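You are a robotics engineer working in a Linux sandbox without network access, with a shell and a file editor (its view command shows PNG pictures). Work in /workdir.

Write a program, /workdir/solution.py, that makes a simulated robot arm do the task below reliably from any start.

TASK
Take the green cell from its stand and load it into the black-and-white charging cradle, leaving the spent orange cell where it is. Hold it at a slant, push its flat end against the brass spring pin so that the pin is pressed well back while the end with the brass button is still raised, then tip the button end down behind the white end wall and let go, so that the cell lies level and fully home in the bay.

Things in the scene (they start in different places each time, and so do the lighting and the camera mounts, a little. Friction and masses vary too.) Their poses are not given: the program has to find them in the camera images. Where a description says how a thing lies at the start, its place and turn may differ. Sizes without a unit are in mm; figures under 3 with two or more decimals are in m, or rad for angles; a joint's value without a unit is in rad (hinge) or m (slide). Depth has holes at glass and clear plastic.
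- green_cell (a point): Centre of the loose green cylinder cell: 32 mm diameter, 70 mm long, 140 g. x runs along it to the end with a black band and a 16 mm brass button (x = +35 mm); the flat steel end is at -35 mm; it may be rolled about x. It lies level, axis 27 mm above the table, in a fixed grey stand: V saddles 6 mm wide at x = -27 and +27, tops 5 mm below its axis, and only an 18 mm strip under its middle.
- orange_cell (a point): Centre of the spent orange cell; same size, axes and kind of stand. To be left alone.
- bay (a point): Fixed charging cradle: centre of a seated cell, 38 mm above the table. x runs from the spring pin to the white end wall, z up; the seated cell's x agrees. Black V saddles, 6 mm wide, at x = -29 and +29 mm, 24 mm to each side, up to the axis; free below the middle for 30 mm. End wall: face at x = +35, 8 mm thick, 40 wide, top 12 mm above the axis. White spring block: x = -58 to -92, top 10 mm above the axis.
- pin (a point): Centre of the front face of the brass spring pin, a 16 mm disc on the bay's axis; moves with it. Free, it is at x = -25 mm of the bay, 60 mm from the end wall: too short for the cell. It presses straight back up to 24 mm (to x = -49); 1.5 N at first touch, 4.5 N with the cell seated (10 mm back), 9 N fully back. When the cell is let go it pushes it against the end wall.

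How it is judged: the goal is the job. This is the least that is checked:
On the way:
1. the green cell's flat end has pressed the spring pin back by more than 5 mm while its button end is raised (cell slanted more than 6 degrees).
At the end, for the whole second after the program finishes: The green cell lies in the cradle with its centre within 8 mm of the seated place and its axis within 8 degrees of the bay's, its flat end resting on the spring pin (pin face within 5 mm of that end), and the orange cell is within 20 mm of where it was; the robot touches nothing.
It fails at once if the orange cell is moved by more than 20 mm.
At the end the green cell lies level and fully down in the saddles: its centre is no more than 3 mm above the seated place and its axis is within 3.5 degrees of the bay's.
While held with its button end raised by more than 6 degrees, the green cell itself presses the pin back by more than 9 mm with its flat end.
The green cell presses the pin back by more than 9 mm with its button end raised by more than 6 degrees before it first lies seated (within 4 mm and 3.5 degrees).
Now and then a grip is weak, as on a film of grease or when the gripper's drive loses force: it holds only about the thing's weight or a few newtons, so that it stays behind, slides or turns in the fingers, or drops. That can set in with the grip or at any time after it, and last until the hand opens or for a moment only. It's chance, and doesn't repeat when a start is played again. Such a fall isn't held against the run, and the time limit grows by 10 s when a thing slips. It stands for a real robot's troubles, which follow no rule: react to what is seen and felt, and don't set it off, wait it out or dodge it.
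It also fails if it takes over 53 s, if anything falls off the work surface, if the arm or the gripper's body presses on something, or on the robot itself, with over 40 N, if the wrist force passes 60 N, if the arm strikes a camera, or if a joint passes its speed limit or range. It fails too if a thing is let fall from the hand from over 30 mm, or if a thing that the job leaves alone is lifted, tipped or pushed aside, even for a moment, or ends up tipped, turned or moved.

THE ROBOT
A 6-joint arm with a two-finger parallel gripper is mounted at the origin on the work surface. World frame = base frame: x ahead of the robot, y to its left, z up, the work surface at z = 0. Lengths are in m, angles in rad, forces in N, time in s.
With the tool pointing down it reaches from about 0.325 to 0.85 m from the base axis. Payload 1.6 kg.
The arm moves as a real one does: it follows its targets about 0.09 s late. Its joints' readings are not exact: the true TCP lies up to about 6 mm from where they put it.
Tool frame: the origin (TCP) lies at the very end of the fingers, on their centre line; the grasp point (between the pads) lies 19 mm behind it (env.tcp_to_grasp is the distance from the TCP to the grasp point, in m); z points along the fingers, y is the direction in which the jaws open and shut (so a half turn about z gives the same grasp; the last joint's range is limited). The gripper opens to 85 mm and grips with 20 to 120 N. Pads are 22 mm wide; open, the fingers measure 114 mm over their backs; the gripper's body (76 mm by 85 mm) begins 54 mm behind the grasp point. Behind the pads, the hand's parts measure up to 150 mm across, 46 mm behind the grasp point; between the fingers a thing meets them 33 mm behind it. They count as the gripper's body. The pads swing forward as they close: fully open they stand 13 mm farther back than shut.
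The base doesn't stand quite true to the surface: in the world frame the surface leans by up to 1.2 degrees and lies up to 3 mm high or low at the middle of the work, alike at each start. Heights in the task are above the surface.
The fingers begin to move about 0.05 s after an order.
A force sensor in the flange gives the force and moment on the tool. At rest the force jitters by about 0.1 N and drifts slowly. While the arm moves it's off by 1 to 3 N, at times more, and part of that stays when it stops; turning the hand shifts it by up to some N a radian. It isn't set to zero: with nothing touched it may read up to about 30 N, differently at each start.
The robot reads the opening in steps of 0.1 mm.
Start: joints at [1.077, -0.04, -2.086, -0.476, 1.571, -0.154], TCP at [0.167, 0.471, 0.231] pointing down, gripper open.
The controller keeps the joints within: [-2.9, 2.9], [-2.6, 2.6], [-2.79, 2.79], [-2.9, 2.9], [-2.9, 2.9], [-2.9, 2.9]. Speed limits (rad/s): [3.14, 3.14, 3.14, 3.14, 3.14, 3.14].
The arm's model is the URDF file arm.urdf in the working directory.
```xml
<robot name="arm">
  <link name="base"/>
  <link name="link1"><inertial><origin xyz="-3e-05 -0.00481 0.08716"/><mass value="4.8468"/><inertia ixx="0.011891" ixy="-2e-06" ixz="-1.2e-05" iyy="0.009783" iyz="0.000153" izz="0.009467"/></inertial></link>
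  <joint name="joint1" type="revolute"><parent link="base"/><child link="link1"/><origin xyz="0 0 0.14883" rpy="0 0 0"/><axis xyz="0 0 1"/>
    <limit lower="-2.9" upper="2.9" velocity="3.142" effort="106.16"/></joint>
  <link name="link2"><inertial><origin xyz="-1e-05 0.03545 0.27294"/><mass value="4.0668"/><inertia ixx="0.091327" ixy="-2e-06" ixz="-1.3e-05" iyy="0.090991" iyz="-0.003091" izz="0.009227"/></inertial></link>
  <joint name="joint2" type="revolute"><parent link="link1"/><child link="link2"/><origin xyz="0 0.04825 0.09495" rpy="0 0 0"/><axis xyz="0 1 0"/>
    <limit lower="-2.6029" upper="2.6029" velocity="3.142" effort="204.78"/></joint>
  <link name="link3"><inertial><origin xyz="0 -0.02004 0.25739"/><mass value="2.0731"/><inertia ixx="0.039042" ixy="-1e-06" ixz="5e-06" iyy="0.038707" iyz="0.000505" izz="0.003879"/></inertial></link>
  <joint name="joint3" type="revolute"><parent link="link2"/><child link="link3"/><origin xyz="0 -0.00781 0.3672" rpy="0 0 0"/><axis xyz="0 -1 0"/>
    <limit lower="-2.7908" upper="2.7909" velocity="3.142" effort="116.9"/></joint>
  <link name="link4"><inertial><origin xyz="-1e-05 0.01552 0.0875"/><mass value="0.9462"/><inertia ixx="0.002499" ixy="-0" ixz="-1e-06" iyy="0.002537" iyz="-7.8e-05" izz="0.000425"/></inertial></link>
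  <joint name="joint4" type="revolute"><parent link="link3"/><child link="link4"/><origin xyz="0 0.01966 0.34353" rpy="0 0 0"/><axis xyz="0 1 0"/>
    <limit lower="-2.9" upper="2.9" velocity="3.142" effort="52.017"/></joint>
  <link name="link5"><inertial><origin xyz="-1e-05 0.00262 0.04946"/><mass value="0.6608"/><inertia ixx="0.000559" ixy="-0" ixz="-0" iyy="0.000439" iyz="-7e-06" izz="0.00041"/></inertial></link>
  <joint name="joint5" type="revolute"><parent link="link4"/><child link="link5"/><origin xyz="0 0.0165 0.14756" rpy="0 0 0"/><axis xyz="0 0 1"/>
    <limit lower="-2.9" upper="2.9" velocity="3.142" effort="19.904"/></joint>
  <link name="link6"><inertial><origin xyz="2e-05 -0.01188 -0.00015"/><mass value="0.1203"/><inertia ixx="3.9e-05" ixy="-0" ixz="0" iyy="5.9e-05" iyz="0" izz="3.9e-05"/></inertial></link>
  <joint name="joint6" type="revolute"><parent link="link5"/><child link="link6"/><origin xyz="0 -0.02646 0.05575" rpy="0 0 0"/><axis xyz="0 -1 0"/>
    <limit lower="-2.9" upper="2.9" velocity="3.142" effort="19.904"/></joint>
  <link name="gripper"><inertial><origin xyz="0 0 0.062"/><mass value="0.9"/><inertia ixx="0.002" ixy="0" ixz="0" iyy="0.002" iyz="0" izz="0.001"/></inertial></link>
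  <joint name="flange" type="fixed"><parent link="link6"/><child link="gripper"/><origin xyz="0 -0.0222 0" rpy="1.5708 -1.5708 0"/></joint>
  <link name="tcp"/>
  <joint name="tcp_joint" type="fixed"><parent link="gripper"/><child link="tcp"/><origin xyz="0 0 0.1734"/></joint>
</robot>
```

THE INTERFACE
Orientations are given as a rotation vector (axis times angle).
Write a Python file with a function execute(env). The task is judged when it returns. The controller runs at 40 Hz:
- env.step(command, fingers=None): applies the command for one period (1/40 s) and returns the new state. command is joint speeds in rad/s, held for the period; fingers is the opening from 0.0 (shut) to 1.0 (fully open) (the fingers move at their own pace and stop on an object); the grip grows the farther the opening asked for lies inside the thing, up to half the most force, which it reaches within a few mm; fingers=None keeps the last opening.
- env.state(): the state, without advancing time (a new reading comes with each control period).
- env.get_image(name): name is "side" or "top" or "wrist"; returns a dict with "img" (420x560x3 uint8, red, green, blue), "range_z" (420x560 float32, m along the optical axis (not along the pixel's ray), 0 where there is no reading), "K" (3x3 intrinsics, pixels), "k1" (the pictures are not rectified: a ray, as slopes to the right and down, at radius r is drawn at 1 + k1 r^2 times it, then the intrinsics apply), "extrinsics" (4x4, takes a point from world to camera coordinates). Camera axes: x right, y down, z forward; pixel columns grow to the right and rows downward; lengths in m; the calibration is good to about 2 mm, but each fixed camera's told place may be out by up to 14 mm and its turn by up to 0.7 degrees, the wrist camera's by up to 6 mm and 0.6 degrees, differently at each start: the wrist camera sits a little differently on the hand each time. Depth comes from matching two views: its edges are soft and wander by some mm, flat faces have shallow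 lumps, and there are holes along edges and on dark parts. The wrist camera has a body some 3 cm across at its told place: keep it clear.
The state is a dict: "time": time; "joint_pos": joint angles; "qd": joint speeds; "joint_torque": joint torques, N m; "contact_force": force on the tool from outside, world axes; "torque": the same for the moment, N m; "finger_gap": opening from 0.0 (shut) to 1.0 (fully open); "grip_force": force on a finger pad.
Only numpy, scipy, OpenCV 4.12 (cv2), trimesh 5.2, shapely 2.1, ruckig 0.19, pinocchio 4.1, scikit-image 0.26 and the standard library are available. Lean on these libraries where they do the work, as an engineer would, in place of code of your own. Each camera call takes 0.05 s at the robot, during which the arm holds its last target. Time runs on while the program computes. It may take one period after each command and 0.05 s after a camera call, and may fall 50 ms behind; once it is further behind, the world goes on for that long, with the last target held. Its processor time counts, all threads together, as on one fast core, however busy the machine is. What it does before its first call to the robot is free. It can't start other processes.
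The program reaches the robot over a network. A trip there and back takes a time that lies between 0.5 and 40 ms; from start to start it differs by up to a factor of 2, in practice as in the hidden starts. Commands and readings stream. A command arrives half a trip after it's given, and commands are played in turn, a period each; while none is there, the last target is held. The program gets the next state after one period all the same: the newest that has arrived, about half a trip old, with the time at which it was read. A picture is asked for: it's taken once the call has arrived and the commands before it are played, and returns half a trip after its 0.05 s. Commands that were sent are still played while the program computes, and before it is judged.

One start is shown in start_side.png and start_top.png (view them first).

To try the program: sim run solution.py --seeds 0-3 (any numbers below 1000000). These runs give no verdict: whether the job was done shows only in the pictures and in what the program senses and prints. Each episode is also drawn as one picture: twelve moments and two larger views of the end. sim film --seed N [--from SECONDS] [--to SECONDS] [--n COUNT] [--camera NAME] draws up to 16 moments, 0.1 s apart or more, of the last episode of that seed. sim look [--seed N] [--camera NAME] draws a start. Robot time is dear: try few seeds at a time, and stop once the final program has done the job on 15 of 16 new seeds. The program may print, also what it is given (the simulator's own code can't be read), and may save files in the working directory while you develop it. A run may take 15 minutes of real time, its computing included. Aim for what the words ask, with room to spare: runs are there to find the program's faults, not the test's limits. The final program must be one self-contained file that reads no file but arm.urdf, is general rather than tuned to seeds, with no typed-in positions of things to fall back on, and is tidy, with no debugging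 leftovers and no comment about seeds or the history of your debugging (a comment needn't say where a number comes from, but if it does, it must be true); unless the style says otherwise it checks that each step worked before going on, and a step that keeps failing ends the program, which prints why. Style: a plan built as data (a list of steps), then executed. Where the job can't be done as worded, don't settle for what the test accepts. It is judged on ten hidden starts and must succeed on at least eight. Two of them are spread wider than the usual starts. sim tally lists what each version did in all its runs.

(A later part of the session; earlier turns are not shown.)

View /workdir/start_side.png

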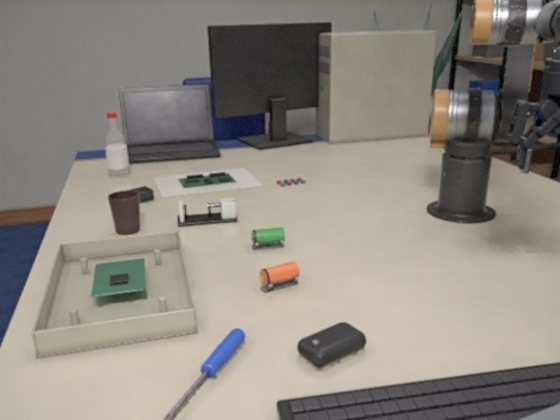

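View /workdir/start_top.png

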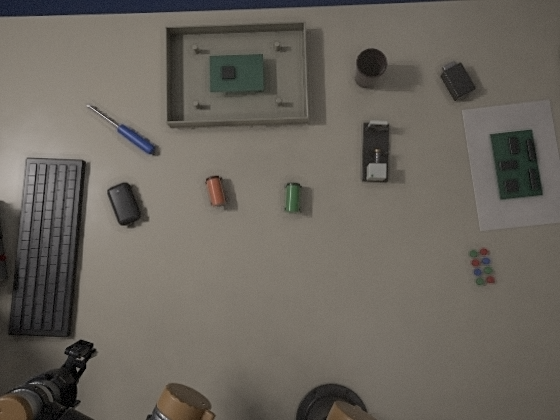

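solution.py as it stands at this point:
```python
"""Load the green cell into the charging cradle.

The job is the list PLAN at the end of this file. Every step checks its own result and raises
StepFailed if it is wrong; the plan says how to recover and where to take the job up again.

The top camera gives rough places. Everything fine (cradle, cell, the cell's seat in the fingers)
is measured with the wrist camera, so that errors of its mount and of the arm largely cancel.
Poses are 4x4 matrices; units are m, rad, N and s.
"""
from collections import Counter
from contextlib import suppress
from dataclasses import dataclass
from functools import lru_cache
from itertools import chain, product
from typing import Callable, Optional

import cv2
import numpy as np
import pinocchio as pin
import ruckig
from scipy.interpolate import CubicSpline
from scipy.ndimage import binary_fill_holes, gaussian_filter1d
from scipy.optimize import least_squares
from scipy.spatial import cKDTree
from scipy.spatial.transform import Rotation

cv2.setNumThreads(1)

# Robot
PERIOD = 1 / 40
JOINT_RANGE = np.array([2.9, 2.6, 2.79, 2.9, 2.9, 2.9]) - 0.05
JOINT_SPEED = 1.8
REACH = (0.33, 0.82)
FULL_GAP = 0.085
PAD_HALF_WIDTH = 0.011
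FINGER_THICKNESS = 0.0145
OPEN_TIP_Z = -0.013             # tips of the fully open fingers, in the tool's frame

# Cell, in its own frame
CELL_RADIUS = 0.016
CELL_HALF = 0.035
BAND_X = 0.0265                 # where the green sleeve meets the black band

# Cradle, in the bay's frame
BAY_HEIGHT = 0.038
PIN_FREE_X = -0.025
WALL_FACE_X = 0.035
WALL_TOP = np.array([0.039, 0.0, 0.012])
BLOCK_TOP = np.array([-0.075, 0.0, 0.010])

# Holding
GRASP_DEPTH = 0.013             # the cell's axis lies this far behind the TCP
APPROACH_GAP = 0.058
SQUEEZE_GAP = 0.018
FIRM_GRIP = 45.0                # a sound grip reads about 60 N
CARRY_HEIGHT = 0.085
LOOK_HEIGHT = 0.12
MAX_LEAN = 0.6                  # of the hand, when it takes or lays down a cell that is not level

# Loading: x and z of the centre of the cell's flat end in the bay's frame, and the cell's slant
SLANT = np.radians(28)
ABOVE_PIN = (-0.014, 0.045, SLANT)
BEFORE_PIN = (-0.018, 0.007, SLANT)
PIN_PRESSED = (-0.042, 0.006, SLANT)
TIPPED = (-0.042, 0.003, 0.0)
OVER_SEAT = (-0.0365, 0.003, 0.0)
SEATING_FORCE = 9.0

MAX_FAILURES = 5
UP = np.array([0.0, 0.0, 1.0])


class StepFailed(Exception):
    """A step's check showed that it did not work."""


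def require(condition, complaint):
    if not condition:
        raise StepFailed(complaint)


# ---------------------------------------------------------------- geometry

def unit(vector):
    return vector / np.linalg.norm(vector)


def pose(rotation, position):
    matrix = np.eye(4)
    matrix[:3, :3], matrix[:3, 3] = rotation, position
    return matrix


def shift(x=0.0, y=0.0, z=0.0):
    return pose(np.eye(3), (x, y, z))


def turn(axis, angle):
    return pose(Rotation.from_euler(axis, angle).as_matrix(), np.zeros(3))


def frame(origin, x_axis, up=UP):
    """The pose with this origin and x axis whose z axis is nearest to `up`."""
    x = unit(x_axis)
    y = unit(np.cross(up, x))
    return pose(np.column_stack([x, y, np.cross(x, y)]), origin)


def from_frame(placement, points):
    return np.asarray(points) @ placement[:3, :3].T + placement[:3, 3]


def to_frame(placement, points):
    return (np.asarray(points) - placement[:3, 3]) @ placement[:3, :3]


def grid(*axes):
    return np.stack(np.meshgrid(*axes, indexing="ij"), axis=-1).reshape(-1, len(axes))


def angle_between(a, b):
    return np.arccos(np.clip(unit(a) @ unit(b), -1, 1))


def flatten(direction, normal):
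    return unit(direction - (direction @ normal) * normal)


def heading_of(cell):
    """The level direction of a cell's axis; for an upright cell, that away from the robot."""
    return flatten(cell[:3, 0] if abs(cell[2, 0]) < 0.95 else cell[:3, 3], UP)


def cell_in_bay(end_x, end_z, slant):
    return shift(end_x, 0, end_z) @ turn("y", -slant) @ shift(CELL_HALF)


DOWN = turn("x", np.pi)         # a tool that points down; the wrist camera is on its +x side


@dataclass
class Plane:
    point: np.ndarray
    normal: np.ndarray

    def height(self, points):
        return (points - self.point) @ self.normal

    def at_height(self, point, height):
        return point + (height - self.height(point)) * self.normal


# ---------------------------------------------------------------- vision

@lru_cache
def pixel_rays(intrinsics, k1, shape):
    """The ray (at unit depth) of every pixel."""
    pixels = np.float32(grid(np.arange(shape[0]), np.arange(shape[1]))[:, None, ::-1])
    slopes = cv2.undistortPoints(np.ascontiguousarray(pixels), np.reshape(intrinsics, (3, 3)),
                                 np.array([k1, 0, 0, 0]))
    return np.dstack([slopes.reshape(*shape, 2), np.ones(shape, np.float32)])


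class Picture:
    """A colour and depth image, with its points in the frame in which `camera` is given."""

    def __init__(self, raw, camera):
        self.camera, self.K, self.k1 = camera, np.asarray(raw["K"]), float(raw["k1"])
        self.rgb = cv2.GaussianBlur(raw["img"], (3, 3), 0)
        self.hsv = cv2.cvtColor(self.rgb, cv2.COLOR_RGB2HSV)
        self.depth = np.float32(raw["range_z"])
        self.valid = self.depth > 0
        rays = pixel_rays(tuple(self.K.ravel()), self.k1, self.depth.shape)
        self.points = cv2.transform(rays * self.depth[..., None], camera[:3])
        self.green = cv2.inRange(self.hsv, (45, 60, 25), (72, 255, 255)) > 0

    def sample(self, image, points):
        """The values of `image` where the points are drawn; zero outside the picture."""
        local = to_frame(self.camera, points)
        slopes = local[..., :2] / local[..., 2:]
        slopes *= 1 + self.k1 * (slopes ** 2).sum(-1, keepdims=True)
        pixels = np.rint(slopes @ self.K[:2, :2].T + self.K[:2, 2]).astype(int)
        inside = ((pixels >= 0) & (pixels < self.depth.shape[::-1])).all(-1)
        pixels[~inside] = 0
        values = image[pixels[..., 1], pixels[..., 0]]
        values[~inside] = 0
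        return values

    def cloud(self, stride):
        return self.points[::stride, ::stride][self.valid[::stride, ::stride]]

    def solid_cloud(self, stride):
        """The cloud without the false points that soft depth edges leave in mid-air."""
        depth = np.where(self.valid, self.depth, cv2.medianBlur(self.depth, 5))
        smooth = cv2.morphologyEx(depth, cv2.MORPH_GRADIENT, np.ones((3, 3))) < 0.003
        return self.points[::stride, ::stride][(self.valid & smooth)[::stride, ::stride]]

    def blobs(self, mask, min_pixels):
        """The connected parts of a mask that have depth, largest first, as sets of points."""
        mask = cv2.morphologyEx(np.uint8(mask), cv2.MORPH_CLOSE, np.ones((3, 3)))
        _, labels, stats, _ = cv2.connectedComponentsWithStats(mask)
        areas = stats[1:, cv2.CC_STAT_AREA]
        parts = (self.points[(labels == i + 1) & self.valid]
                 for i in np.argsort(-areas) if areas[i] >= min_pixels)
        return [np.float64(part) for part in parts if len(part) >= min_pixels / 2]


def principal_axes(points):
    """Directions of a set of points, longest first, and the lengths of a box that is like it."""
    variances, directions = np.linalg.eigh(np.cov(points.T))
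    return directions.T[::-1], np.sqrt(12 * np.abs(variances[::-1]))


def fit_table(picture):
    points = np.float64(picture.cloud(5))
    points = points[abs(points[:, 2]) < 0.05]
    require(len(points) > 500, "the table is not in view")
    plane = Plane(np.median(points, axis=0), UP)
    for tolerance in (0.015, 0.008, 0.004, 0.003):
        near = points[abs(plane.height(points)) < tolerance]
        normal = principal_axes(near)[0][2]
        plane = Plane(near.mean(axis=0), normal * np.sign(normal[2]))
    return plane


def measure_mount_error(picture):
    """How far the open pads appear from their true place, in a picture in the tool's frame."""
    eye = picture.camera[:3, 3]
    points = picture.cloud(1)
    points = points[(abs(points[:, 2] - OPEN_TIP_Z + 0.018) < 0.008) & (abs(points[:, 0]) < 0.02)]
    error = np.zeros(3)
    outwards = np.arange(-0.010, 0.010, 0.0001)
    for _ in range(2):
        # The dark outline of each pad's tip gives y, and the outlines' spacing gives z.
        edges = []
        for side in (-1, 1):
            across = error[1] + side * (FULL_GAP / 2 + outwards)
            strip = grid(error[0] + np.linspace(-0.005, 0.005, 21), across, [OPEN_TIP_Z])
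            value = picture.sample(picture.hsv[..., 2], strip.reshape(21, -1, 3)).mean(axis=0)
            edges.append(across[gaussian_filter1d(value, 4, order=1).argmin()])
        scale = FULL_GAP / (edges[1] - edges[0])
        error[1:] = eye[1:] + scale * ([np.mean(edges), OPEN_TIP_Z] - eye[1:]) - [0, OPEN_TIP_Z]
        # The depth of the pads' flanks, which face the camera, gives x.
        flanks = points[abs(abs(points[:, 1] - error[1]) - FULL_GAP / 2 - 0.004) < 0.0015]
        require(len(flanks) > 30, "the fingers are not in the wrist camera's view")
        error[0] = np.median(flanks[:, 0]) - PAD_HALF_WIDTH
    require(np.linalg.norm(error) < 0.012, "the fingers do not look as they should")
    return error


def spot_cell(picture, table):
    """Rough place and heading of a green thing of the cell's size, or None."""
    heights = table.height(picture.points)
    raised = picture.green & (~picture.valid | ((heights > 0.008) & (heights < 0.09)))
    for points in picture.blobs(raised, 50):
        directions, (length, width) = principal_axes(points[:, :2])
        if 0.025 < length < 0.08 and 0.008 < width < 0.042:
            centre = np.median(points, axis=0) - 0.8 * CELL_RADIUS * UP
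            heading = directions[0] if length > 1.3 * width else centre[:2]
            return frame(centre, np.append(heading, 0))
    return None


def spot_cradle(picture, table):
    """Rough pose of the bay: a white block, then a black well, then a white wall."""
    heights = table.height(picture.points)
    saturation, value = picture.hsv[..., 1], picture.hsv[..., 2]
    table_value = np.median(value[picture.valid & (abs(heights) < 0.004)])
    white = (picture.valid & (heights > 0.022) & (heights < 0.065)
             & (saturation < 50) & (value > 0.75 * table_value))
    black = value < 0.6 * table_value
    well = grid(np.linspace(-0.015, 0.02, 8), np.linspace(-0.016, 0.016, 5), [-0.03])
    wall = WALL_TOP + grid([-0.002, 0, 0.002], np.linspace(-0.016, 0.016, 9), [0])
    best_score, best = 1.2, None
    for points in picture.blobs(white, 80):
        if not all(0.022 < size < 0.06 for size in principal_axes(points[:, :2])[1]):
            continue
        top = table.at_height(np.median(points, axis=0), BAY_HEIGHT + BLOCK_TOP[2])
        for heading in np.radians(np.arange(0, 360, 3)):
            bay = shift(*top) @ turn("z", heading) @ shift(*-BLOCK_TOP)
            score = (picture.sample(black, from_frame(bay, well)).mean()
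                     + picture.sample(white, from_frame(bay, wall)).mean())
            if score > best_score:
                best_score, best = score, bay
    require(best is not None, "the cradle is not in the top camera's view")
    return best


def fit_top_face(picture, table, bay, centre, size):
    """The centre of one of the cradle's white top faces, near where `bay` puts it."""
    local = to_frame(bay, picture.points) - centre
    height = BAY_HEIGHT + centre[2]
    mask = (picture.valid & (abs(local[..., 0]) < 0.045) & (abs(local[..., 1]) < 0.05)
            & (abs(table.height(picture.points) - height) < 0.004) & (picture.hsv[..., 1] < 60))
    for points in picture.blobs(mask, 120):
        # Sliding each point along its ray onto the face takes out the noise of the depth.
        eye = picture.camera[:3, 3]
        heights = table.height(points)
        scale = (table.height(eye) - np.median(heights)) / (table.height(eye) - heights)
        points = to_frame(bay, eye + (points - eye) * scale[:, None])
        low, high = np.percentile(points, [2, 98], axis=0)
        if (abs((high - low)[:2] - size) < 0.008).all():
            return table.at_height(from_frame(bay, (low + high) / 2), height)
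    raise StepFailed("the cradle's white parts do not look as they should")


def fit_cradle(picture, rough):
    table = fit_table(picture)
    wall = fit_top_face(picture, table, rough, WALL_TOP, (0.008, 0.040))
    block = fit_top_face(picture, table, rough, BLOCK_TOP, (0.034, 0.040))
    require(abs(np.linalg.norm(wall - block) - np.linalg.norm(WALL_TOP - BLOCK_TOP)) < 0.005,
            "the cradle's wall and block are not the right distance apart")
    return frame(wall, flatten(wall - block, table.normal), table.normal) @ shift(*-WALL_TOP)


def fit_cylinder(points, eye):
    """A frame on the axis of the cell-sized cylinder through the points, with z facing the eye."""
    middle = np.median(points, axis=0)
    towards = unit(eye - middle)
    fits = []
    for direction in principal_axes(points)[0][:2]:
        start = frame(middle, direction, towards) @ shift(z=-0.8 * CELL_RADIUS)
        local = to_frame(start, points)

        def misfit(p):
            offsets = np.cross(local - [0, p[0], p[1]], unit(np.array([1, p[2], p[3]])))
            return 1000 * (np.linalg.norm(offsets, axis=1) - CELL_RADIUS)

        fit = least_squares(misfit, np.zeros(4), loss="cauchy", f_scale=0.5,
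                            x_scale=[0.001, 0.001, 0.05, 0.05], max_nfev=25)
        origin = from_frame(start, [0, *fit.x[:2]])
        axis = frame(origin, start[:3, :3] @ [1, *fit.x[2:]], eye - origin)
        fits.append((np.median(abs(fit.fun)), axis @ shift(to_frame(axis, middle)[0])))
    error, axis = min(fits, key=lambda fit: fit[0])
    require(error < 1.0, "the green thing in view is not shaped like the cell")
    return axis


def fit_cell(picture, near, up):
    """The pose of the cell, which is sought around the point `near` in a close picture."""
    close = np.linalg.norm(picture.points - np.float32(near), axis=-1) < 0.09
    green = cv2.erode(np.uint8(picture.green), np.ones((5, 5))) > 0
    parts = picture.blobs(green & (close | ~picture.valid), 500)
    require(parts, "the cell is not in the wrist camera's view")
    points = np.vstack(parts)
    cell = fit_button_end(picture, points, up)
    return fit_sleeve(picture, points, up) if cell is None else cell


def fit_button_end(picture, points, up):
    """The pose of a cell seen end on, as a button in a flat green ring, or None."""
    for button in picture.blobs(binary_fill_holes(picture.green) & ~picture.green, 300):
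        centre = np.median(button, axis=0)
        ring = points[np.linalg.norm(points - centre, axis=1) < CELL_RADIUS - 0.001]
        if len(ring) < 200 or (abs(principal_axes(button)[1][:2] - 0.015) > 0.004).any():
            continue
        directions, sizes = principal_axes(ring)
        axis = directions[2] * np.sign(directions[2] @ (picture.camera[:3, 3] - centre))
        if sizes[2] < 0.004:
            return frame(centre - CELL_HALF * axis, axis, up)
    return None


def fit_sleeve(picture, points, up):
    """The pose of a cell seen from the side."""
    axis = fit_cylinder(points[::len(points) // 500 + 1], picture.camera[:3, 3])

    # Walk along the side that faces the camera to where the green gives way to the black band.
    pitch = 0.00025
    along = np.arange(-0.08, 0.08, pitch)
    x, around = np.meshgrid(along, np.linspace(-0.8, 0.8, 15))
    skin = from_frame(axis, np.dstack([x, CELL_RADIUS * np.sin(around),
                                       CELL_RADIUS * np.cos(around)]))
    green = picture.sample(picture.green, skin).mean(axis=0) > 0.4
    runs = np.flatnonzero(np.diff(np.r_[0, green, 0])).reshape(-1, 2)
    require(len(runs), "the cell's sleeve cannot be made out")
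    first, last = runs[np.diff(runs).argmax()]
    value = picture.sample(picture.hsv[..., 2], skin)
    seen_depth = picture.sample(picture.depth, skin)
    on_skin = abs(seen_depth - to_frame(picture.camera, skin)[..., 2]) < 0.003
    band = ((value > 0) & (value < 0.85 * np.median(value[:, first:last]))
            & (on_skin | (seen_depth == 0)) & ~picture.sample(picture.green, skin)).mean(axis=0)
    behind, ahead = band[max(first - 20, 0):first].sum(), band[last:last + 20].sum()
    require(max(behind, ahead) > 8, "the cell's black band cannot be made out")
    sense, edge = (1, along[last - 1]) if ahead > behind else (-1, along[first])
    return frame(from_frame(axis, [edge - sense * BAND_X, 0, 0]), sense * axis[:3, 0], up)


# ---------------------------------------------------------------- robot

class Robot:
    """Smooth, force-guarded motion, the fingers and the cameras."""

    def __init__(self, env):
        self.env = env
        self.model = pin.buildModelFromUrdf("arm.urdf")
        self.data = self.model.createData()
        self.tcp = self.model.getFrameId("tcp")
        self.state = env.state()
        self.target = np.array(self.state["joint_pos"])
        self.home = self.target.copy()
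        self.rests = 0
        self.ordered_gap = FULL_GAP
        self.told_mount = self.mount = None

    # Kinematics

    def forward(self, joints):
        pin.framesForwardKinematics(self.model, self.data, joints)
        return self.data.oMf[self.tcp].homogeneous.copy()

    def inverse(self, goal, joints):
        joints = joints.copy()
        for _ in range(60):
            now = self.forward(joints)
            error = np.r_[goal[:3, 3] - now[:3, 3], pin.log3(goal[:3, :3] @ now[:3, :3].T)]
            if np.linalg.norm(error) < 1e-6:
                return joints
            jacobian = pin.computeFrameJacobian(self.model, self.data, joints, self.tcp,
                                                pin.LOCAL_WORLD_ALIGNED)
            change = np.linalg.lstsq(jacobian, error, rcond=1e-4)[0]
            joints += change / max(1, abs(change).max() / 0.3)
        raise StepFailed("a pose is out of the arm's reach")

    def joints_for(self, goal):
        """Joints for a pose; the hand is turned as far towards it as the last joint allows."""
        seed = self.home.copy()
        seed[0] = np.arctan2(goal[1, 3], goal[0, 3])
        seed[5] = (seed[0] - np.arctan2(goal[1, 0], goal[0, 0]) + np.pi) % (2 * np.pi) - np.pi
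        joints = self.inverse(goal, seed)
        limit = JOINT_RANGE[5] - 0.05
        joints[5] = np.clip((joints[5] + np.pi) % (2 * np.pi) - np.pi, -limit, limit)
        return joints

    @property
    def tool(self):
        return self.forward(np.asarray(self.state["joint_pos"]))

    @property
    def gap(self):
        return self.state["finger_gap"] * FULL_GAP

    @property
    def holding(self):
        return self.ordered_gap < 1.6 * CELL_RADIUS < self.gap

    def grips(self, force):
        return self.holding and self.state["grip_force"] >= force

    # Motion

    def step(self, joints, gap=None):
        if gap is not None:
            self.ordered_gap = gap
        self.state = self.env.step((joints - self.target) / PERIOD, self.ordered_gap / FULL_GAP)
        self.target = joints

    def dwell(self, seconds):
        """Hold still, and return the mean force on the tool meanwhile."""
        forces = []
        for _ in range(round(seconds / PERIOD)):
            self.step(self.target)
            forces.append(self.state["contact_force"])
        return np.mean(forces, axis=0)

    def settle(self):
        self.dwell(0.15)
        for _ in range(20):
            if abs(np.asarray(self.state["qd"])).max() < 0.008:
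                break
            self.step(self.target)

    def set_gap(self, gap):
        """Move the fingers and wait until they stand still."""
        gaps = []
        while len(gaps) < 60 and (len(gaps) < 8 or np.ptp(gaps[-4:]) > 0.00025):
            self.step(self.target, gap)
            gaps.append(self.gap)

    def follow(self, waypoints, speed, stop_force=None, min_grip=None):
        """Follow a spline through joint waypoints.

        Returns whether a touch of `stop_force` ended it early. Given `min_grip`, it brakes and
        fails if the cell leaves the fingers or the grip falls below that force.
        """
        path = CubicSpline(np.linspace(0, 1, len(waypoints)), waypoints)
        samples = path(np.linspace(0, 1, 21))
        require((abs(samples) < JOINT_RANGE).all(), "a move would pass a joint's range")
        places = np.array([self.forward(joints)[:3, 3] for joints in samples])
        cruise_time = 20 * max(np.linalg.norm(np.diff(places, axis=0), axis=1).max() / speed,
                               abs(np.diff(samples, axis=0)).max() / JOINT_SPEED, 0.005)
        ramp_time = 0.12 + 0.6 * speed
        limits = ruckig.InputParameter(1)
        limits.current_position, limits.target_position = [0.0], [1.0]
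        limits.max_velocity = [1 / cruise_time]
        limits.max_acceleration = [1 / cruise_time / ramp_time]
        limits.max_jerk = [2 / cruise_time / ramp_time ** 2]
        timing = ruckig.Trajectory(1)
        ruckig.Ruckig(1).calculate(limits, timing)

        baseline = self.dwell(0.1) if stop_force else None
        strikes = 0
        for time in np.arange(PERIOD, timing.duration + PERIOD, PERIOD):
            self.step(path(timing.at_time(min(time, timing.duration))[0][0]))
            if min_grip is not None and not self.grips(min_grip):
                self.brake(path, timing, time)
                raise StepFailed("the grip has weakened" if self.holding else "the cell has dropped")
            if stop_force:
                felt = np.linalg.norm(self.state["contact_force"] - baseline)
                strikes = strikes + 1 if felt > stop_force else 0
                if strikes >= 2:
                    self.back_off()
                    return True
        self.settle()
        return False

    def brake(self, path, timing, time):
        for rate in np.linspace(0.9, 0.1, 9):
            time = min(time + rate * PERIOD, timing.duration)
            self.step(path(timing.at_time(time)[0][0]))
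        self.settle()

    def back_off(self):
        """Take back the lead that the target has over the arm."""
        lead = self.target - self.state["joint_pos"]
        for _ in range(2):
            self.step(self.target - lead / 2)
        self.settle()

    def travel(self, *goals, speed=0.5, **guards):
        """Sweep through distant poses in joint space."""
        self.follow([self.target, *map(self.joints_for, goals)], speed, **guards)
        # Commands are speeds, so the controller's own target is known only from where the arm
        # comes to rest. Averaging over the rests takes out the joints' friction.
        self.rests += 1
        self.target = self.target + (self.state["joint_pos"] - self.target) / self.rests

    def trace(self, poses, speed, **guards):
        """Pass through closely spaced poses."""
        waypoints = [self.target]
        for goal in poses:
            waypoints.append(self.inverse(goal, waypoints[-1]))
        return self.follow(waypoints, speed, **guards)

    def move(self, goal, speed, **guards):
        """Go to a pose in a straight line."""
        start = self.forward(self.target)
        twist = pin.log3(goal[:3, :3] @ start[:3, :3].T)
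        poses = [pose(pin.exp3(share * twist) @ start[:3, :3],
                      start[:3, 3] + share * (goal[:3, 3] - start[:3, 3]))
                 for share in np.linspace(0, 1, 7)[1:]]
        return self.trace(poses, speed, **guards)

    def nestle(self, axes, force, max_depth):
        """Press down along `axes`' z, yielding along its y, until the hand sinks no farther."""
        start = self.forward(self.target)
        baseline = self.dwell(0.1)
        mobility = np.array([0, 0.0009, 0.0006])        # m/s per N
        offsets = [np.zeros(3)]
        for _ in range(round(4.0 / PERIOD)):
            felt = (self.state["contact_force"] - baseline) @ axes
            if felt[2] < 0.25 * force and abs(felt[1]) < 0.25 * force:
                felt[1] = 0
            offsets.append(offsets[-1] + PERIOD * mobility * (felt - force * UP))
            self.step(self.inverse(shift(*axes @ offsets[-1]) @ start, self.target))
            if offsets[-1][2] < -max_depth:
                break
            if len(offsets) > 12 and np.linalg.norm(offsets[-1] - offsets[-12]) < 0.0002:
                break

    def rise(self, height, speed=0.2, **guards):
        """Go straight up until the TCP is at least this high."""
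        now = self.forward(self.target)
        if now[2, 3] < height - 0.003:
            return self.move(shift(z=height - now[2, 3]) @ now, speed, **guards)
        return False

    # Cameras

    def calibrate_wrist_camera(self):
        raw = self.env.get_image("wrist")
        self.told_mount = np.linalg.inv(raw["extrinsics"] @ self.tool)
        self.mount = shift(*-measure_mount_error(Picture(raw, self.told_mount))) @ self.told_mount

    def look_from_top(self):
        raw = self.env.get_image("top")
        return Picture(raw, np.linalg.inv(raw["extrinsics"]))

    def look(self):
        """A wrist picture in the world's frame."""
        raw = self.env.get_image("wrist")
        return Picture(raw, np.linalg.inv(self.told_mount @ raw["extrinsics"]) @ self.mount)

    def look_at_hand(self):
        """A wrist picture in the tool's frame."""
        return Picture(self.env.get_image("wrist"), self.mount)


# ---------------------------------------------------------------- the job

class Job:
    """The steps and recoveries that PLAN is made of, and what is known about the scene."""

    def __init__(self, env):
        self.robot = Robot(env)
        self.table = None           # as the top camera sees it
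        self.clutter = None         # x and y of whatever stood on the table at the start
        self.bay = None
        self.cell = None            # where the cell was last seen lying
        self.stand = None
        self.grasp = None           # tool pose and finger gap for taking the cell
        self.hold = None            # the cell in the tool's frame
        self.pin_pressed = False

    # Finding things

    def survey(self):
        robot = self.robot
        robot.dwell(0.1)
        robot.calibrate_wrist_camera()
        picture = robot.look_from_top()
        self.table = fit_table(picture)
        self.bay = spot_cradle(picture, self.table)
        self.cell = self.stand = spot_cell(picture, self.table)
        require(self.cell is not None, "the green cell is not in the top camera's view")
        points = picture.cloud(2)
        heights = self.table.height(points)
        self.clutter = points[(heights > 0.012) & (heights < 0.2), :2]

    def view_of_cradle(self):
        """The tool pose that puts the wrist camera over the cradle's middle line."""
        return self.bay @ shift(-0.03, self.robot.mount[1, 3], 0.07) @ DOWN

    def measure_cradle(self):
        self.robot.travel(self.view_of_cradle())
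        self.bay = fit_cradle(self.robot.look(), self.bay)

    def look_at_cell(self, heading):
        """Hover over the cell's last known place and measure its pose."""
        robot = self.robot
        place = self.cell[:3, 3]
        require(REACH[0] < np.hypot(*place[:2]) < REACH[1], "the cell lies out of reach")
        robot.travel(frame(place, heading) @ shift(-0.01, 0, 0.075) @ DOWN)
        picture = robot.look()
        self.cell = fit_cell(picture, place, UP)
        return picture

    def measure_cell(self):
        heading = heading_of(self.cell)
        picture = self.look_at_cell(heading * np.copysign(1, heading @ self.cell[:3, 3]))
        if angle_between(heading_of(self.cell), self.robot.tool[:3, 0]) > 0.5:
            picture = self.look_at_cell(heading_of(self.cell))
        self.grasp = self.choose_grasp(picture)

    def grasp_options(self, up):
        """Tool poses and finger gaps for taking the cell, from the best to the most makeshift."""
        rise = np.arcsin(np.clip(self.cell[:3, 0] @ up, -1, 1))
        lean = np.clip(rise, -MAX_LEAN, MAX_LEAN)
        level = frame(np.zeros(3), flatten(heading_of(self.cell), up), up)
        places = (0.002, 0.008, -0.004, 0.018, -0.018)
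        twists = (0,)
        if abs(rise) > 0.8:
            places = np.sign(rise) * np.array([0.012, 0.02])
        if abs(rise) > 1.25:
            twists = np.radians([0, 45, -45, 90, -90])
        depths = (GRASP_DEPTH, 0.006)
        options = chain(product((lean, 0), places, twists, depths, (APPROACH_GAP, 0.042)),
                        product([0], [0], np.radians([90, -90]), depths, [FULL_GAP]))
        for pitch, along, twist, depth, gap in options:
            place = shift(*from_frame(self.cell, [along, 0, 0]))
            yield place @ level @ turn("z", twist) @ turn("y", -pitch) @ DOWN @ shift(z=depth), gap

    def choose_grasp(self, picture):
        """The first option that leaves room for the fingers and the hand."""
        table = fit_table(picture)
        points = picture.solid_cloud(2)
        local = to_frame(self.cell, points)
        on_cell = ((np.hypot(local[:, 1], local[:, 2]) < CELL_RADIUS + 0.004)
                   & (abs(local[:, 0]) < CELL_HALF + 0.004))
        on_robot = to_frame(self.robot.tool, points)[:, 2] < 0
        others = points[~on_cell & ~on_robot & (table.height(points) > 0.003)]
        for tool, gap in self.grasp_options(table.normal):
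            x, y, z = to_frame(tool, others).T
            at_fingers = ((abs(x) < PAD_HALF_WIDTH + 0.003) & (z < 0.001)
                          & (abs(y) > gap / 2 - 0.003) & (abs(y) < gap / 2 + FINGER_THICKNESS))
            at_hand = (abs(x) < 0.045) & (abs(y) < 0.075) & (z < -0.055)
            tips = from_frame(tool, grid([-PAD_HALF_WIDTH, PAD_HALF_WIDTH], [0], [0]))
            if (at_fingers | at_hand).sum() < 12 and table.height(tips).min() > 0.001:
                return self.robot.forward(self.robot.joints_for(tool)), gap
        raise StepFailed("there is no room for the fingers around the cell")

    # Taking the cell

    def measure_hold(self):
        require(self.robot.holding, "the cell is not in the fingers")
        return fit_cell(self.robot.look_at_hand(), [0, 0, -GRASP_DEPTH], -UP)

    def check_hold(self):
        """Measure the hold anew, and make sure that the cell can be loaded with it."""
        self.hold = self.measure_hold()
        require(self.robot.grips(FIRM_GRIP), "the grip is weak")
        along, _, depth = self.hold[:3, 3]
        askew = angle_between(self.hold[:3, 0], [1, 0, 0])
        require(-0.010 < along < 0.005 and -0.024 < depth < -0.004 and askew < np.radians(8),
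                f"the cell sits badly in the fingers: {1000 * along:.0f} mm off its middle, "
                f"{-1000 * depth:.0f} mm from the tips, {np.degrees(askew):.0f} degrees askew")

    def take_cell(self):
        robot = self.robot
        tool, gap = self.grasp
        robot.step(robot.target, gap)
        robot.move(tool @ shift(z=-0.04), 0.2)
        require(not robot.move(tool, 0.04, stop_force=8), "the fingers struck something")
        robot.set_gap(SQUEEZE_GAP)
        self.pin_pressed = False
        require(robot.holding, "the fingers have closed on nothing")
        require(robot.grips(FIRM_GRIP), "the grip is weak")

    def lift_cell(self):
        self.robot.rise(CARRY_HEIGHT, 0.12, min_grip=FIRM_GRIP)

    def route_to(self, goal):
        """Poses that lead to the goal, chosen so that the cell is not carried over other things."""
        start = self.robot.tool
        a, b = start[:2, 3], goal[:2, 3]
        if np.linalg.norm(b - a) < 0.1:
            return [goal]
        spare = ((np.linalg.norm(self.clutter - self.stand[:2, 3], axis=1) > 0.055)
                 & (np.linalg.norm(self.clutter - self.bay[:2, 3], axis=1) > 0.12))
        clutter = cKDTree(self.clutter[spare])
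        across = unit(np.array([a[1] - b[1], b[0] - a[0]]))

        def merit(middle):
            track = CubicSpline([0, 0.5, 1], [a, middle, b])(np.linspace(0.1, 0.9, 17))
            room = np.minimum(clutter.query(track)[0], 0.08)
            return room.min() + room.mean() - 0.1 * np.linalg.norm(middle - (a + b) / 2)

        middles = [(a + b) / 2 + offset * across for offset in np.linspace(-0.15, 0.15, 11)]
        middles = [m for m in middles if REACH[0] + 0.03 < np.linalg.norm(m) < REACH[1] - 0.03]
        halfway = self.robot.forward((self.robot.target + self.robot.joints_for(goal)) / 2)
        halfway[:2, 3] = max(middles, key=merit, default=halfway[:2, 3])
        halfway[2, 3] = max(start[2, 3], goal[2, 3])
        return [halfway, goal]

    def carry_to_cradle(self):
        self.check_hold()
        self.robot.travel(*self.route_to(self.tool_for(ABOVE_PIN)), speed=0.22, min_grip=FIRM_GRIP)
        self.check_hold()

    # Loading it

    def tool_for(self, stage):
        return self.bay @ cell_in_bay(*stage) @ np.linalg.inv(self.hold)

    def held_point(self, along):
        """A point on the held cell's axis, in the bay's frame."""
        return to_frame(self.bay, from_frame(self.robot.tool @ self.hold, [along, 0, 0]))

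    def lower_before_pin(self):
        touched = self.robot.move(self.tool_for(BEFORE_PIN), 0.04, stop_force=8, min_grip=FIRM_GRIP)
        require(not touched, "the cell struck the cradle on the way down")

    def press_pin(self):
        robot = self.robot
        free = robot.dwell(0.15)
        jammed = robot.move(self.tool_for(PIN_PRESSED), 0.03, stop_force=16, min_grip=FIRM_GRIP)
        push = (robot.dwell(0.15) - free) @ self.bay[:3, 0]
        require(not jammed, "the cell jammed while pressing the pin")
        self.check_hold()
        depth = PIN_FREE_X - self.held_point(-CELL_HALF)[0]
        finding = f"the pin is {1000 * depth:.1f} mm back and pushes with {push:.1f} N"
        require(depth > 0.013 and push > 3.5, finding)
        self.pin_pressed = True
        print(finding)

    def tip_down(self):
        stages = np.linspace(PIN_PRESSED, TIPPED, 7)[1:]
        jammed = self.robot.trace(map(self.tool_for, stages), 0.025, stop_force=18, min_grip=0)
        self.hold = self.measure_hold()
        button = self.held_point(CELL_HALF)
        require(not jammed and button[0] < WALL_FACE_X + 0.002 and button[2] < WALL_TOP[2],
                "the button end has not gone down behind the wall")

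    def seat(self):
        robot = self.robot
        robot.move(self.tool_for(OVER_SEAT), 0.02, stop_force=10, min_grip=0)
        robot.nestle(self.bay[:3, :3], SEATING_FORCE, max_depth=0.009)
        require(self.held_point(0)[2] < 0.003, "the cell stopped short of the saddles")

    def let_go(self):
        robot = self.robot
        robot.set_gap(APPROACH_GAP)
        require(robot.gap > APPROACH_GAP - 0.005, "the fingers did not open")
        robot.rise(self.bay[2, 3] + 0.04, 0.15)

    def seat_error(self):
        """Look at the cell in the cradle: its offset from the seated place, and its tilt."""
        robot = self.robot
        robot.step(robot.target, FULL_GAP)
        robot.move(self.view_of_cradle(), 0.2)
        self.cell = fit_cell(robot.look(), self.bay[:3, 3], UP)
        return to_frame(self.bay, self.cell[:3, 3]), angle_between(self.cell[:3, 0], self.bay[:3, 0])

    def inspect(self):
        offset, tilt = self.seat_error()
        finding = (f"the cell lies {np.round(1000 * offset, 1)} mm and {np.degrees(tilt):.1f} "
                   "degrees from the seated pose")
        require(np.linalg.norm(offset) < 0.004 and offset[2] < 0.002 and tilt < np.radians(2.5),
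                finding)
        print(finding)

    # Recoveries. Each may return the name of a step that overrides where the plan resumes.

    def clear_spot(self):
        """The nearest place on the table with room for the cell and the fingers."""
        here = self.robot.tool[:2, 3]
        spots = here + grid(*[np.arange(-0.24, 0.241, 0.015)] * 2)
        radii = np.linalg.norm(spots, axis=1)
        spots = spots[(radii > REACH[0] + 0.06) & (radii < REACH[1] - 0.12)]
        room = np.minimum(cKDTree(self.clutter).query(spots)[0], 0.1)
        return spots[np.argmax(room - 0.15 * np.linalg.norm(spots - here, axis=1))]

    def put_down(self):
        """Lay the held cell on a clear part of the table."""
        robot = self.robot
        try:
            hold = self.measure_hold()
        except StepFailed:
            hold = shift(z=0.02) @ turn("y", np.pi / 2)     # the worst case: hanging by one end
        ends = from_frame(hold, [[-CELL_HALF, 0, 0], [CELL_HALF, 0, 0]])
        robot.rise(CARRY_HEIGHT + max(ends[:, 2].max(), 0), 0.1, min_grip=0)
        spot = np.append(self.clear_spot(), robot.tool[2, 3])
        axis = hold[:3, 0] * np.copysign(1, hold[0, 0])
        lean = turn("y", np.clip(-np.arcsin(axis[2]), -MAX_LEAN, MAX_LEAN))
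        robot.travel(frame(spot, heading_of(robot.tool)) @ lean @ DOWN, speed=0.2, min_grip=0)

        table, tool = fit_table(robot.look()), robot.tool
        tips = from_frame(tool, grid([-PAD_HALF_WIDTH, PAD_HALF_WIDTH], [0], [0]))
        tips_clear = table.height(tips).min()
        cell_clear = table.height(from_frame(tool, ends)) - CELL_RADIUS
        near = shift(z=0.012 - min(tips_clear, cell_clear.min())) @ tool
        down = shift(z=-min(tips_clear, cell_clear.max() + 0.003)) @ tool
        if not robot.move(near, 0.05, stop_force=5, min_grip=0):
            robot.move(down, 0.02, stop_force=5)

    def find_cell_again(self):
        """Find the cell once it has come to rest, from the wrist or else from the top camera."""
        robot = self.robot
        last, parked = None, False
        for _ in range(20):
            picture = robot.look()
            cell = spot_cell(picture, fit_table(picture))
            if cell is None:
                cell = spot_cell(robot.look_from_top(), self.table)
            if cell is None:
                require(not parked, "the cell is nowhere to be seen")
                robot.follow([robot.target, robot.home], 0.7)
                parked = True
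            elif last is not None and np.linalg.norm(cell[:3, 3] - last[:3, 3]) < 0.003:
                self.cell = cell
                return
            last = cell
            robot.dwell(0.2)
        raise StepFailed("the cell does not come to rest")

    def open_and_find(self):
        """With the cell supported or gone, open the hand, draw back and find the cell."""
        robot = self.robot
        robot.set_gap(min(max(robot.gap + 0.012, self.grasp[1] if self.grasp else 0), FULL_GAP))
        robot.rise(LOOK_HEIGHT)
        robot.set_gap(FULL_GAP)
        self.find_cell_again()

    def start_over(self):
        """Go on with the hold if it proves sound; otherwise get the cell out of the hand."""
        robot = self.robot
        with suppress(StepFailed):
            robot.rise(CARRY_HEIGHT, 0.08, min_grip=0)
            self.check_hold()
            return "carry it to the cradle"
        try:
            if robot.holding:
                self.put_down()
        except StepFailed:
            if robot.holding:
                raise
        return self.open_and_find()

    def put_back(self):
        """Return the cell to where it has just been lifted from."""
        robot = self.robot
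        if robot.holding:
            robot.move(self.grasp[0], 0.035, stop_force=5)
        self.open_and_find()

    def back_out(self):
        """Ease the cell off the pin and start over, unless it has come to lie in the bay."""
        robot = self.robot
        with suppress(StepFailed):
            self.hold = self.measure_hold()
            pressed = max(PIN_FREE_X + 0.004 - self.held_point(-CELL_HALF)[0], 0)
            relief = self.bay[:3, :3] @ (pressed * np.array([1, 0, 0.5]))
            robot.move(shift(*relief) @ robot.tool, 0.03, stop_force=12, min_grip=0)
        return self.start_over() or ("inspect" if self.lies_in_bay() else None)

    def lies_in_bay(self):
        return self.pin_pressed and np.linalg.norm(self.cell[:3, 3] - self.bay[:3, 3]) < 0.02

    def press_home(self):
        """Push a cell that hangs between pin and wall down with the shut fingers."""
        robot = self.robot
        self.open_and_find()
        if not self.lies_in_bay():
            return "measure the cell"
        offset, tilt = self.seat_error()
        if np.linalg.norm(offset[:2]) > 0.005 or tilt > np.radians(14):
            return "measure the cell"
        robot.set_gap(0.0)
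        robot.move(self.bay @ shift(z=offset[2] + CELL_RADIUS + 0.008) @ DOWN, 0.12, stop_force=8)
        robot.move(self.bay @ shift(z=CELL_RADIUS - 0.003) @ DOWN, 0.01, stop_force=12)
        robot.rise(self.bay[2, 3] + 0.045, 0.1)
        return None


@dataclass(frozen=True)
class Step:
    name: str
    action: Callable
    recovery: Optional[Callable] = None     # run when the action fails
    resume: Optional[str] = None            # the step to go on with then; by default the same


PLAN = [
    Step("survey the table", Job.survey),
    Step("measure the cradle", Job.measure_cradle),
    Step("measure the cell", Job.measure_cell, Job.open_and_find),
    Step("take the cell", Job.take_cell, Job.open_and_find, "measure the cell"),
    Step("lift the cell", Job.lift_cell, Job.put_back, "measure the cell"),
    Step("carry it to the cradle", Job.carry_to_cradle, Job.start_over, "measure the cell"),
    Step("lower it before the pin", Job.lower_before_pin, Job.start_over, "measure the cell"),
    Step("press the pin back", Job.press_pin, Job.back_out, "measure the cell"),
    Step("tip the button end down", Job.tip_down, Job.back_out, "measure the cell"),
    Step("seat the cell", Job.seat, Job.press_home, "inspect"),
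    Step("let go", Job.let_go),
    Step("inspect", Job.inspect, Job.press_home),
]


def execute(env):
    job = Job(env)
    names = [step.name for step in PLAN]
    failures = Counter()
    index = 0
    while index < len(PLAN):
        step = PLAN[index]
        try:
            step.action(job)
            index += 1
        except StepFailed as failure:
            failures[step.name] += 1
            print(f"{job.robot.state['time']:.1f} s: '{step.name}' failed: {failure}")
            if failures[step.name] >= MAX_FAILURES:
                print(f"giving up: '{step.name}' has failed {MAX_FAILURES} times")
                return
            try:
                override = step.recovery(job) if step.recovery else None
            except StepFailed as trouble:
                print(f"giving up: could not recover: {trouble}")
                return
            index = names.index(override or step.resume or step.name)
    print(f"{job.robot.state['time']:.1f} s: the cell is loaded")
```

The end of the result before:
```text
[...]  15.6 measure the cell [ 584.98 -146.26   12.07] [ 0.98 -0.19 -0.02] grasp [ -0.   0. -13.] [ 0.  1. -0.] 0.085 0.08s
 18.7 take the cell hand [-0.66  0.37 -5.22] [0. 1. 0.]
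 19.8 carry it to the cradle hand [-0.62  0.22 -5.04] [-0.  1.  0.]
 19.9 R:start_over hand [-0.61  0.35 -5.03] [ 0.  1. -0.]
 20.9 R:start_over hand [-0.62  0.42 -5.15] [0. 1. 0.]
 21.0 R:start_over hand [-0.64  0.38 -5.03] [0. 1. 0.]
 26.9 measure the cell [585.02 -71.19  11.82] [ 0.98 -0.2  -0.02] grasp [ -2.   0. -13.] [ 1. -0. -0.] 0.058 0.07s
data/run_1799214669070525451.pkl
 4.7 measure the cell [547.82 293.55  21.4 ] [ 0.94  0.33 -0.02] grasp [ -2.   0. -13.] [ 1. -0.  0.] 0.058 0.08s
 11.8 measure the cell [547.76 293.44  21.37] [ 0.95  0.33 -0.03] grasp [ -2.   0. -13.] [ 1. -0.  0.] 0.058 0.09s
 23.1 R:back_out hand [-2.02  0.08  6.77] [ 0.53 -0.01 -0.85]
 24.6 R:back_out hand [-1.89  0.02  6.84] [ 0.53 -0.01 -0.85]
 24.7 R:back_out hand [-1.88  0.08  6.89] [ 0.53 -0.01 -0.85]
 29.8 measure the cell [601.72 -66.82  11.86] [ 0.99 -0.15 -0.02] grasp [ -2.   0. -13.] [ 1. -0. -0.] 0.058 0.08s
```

```bash
cd /workdir; sed -i 's/robot.move(tool @ shift(z=-0.04), 0.2)/robot.travel(tool @ shift(z=-0.04), speed=0.2)/' solution.py
mk(){ cat solution.py dev/harness.py dev/faults.py > dev/$1.py; echo "FAULT=make_fault($2)" >> dev/$1.py; }
mk f1 "'carry',1.2,45,.25"; mk f2 "'press',0.9,50,2.0"; mk f3 "'tip',0.55,50,2.0"
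(sim run dev/f1.py --seeds 5; sim run dev/f2.py --seeds 8;sim run dev/f3.py --seeds 9) | cut -c1-170
```

```text
seed 5: stopped at 17.10 s: the force at the wrist passed 60 N (17.1 s, 0.06 s of it while the program computed)
  peaks (forces smoothed over 0.04 s; joint_speed as a share of its limit): {'wrist_N': 63.9, 'joint_speed': 0.58}
  printed:
      0.1 survey the tab gap 85.0 grip 0 F [  3.  -10.1  -2. ] 
      2.5 measure the cr gap 85.0 grip 0 F [  7.6 -10.6  -1.7] 
      3.9 measure the ce gap 85.0 grip 0 F [  8.2 -12.5  -1.9] 
      6.7 take the cell  gap 30.1 grip 59 F [  6.1 -17.3   5.4] 
      7.8 lift the cell  gap 30.1 grip 59 F [  8.2 -11.9  -3.8] 
       >> injected carry 45
      9.6 carry it to th gap 18.8 grip 0 F [  4.6 -10.8  -1.5] 
    9.6 s: 'carry it to the cradle' failed: the cell has dropped
     12.8 R:start_over   gap 85.0 grip 0 F [  5.2 -11.1  -1.4] 
     14.5 measure the ce gap 85.0 grip 0 F [  2.5 -10.6  -2.1] 
     16.9 take the cell  gap 42.0 grip 9 F [ -9.9 -13.6  13.1] 
    16.9 s: 'take the cell' failed: the fingers struck something
     17.1 R:open_and_fin gap 46.3 grip 30 F [-53.6 -22.5  33.5] 
    data/run_1799214826638000685.pkl
seed 5 drawn, picture: /workdir/pics/film_17_5.png
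1 run
seed 8: ran (51.03 s, 0.13 s of it while the program computed)
  peaks (forces smoothed over 0.04 s; joint_speed as a share of its limit): {'wrist_N': 35.39, 'joint_speed': 0.56}
  printed:
      0.1 survey the tab gap 85.0 grip 0 F [-0.2  0.2  7.4] 
      3.0 measure the cr gap 85.0 grip 0 F [-1.7  6.6  7.4] 
      4.6 measure the ce gap 85.0 grip 0 F [-0.8  8.7  7.6] 
      7.4 take the cell  gap 30.0 grip 60 F [-0.4  8.  10.8] 
      8.5 lift the cell  gap 30.0 grip 60 F [-0.6  8.7  6. ] 
     10.7 carry it to th gap 30.0 grip 60 F [-2.   6.7  3.6] hold [ -2.    0.1 -12.8] [0.1 0.9] end [-14.   -0.6  45.3] ax [ 0.  28.1]
     12.2 lower it befor gap 30.0 grip 60 F [-2.3  6.6  3. ] hold [ -2.    0.1 -12.8] [0.1 0.9] end [-17.8   0.2   7. ] ax [ 0. 28.]
       >> injected press 50
     13.6 press the pin  gap 50.0 grip 0 F [-1.6  6.6  4.6] hold [ -2.    0.1 -12.8] [0.1 0.9] end [-40.4  -0.7   5.9] ax [-0.1 28. ]
    13.6 s: 'press the pin back' failed: the grip has weakened
     17.6 R:back_out     gap 85.0 grip 0 F [-2.1  6.6  4. ] 
     19.2 measure the ce gap 85.0 grip 0 F [-0.7  9.   7.5] 
     22.6 take the cell  gap 30.4 grip 61 F [-0.8  9.1  4.9] hold [-18.9  -1.8  41.7] [  0.3 -50.3] end [ 19.2  -5.1 -74.1] ax [ 2.2 84.2]
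     23.4 lift the cell  gap 30.4 grip 61 F [-0.8  9.3  2.1] hold [-18.9  -1.8  41.7] [  0.3 -50.3] end [ 18.   -5.7 -29.7] ax [ 2.2 84.3]
     23.4 carry it to th gap 30.4 grip 61 F [-0.8  9.3  2.1] hold [-6.  -0.2 -3.1] [  0.2 -47.4] end [ 1.2  0.8 14.4] ax [-0.3 89.7]
    23.4 s: 'carry it to the cradle' failed: the cell sits badly in the fingers: -6 mm off its middle, 3 mm from the tips, 56 degrees askew
     32.2 R:start_over   gap 85.0 grip 0 F [ 1.7  8.  10.2] 
     33.8 measure the ce gap 85.0 grip 0 F [-0.2  8.6  7.9] 
     36.5 take the cell  gap 30.0 grip 61 F [-0.3  9.1  9.7] hold [-6.1 -0.2 -3. ] [  0.3 -47.3] end [ -4.  129.6 -61. ] ax [-14.3  55.8]
     37.7 lift the cell  gap 30.0 grip 61 F [-0.8  8.9  5.8] hold [-6.1 -0.2 -3. ] [  0.3 -47.3] end [ -5.8 129.1  25.2] ax [-14.4  55.7]
     38.9 carry it to th gap 30.0 grip 61 F [-2.1  6.7  3.3] hold [ -1.8  -0.2 -13.2] [0.1 0.4] end [-13.8  -0.9  46. ] ax [ 0.4 27.9]
     40.4 lower it befor gap 30.0 grip 61 F [-2.1  6.3  3.3] hold [ -1.8  -0.2 -13.2] [0.1 0.4] end [-18.1   0.3   6.6] ax [-0. 28.]
    the pin is 15.8 mm back and pushes with 6.4 N
     42.0 press the pin  gap 30.0 grip 61 F [4.4 7.3 5.3] hold [ -1.7  -0.2 -13.2] [0.5 0.2] end [-40.8   1.2   6.6] ax [-0.4 28.4]
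     43.5 tip the button gap 30.0 grip 61 F [5.  6.7 7.1] hold [ -1.5  -0.2 -13.2] [0.1 0.1] end [-41.9  -0.2   3. ] ax [0.4 0.3]
     47.3 seat the cell  gap 30.0 grip 61 F [ 0.5  8.1 14. ] hold [ -1.5  -0.2 -13.2] [0.1 0.1] end [-35.1   0.9  -0.8] ax [0.1 0.3]
     48.6 let go         gap 58.0 grip 0 F [-1.7  6.8  6.9] 
    the cell lies [ 0.6  0.4 -0.5] mm and 0.3 degrees from the seated pose
     49.6 inspect        gap 85.0 grip 0 F [-1.7  6.9  7.6] 
    49.6 s: the cell is loaded
    data/run_1799214932409909876.pkl
seed 8 drawn, picture: /workdir/pics/film_18_8.png
1 run
seed 9: stopped at 73.00 s: out of time (73.0 s, 0.1 s of it while the program computed)
  peaks (forces smoothed over 0.04 s; joint_speed as a share of its limit): {'wrist_N': 15.89, 'joint_speed': 0.54}
  printed:
      0.1 survey the tab gap 85.0 grip 0 F [-5.2 -2.  -6.2] 
      2.6 measure the cr gap 85.0 grip 0 F [-7.9 -3.5 -6.8] 
      4.0 measure the ce gap 85.0 grip 0 F [-7.1 -3.5 -6.9] 
      7.0 take the cell  gap 30.0 grip 60 F [-6.  -6.3 -3.9] 
      7.6 lift the cell  gap 30.1 grip 9 F [-6.6 -6.2 -3.3] 
    7.6 s: 'lift the cell' failed: the grip has weakened
     10.8 R:put_back     gap 85.0 grip 0 F [-7.4 -4.  -7. ] 
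     11.7 measure the ce gap 85.0 grip 0 F [-7.3 -3.8 -6.8] 
     14.4 take the cell  gap 30.0 grip 60 F [-6.2 -6.5 -4.4] 
     15.2 lift the cell  gap 30.6 grip 39 F [-7.3 -4.  -8. ] 
    15.2 s: 'lift the cell' failed: the grip has weakened
     18.6 R:put_back     gap 85.0 grip 0 F [-7.7 -3.7 -7. ] 
     19.6 measure the ce gap 85.0 grip 0 F [-7.1 -4.2 -6.4] 
     22.4 take the cell  gap 30.0 grip 61 F [-6.3 -6.5 -4.9] 
     23.0 lift the cell  gap 30.5 grip 6 F [-6.9 -6.4 -5. ] 
    23.0 s: 'lift the cell' failed: the grip has weakened
     26.1 R:put_back     gap 85.0 grip 0 F [-7.5 -4.2 -7.2] 
     27.0 measure the ce gap 85.0 grip 0 F [-7.6 -3.7 -6.4] 
     29.8 take the cell  gap 30.0 grip 60 F [-6.6 -6.2 -4.3] 
     30.9 lift the cell  gap 30.0 grip 60 F [-7.  -3.9 -8.2] 
     32.9 carry it to th gap 30.0 grip 60 F [-8.2 -4.4 -8.2] hold [ -2.6  -0.1 -13.1] [-0.6  0.1] end [-13.8  -0.6  45.6] ax [-0. 28.]
    32.9 s: 'carry it to the cradle' failed: the cell's black band cannot be made out
     43.7 R:start_over   gap 85.0 grip 0 F [-7.5 -4.4 -7.6] 
     45.2 measure the ce gap 85.0 grip 0 F [-8.1 -4.2 -6.8] 
     48.0 take the cell  gap 30.0 grip 60 F [-8.5 -4.  -4.7] hold [ -2.6  -0.1 -13.1] [-0.6  0.1] end [-12.1 127.2 -22.2] ax [-0.  -0.1]
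     49.2 lift the cell  gap 30.0 grip 60 F [-8.3 -4.  -8.2] hold [ -2.6  -0.1 -13.1] [-0.6  0.1] end [-13.4 127.9  62.3] ax [ 0.  -0.3]
     50.5 carry it to th gap 30.0 grip 60 F [-8.3 -4.1 -7.9] hold [ -2.8  -0.2 -13.1] [-0.6 -0. ] end [-13.9  -1.   45.6] ax [-0. 28.]
    50.5 s: 'carry it to the cradle' failed: the cell's black band cannot be made out
     61.3 R:start_over   gap 85.0 grip 0 F [-7.7 -4.  -7.3] 
     62.8 measure the ce gap 85.0 grip 0 F [-8.2 -4.  -6.7] 
     65.6 take the cell  gap 30.0 grip 60 F [-8.4 -3.9 -5.2] hold [ -2.8  -0.2 -13.1] [-0.6 -0. ] end [-12.5 126.8 -22.1] ax [ 0.4 -0.2]
     66.8 lift the cell  gap 30.0 grip 60 F [-8.  -4.3 -8.7] hold [ -2.8  -0.2 -13.1] [-0.6 -0. ] end [-13.8 127.6  62.4] ax [ 0.5 -0.3]
     68.1 carry it to th gap 30.0 grip 60 F [-8.4 -3.8 -8.6] hold [ -2.6  -0.1 -13.2] [-0.5 -0. ] end [-13.9  -1.   45.5] ax [-0. 28.]
    68.1 s: 'carry it to the cradle' failed: the cell's black band cannot be made out
     73.0 R:start_over   gap 30.0 grip 60 F [-8.2 -4.4 -7.8] hold [ -2.6  -0.1 -13.2] [-0.5 -0. ] end [ -5.2 126.   83.3] ax [  0.3 -33.9]
    data/run_1799215102925379756.pkl
seed 9 drawn, picture: /workdir/pics/film_19_9.png
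1 run
```

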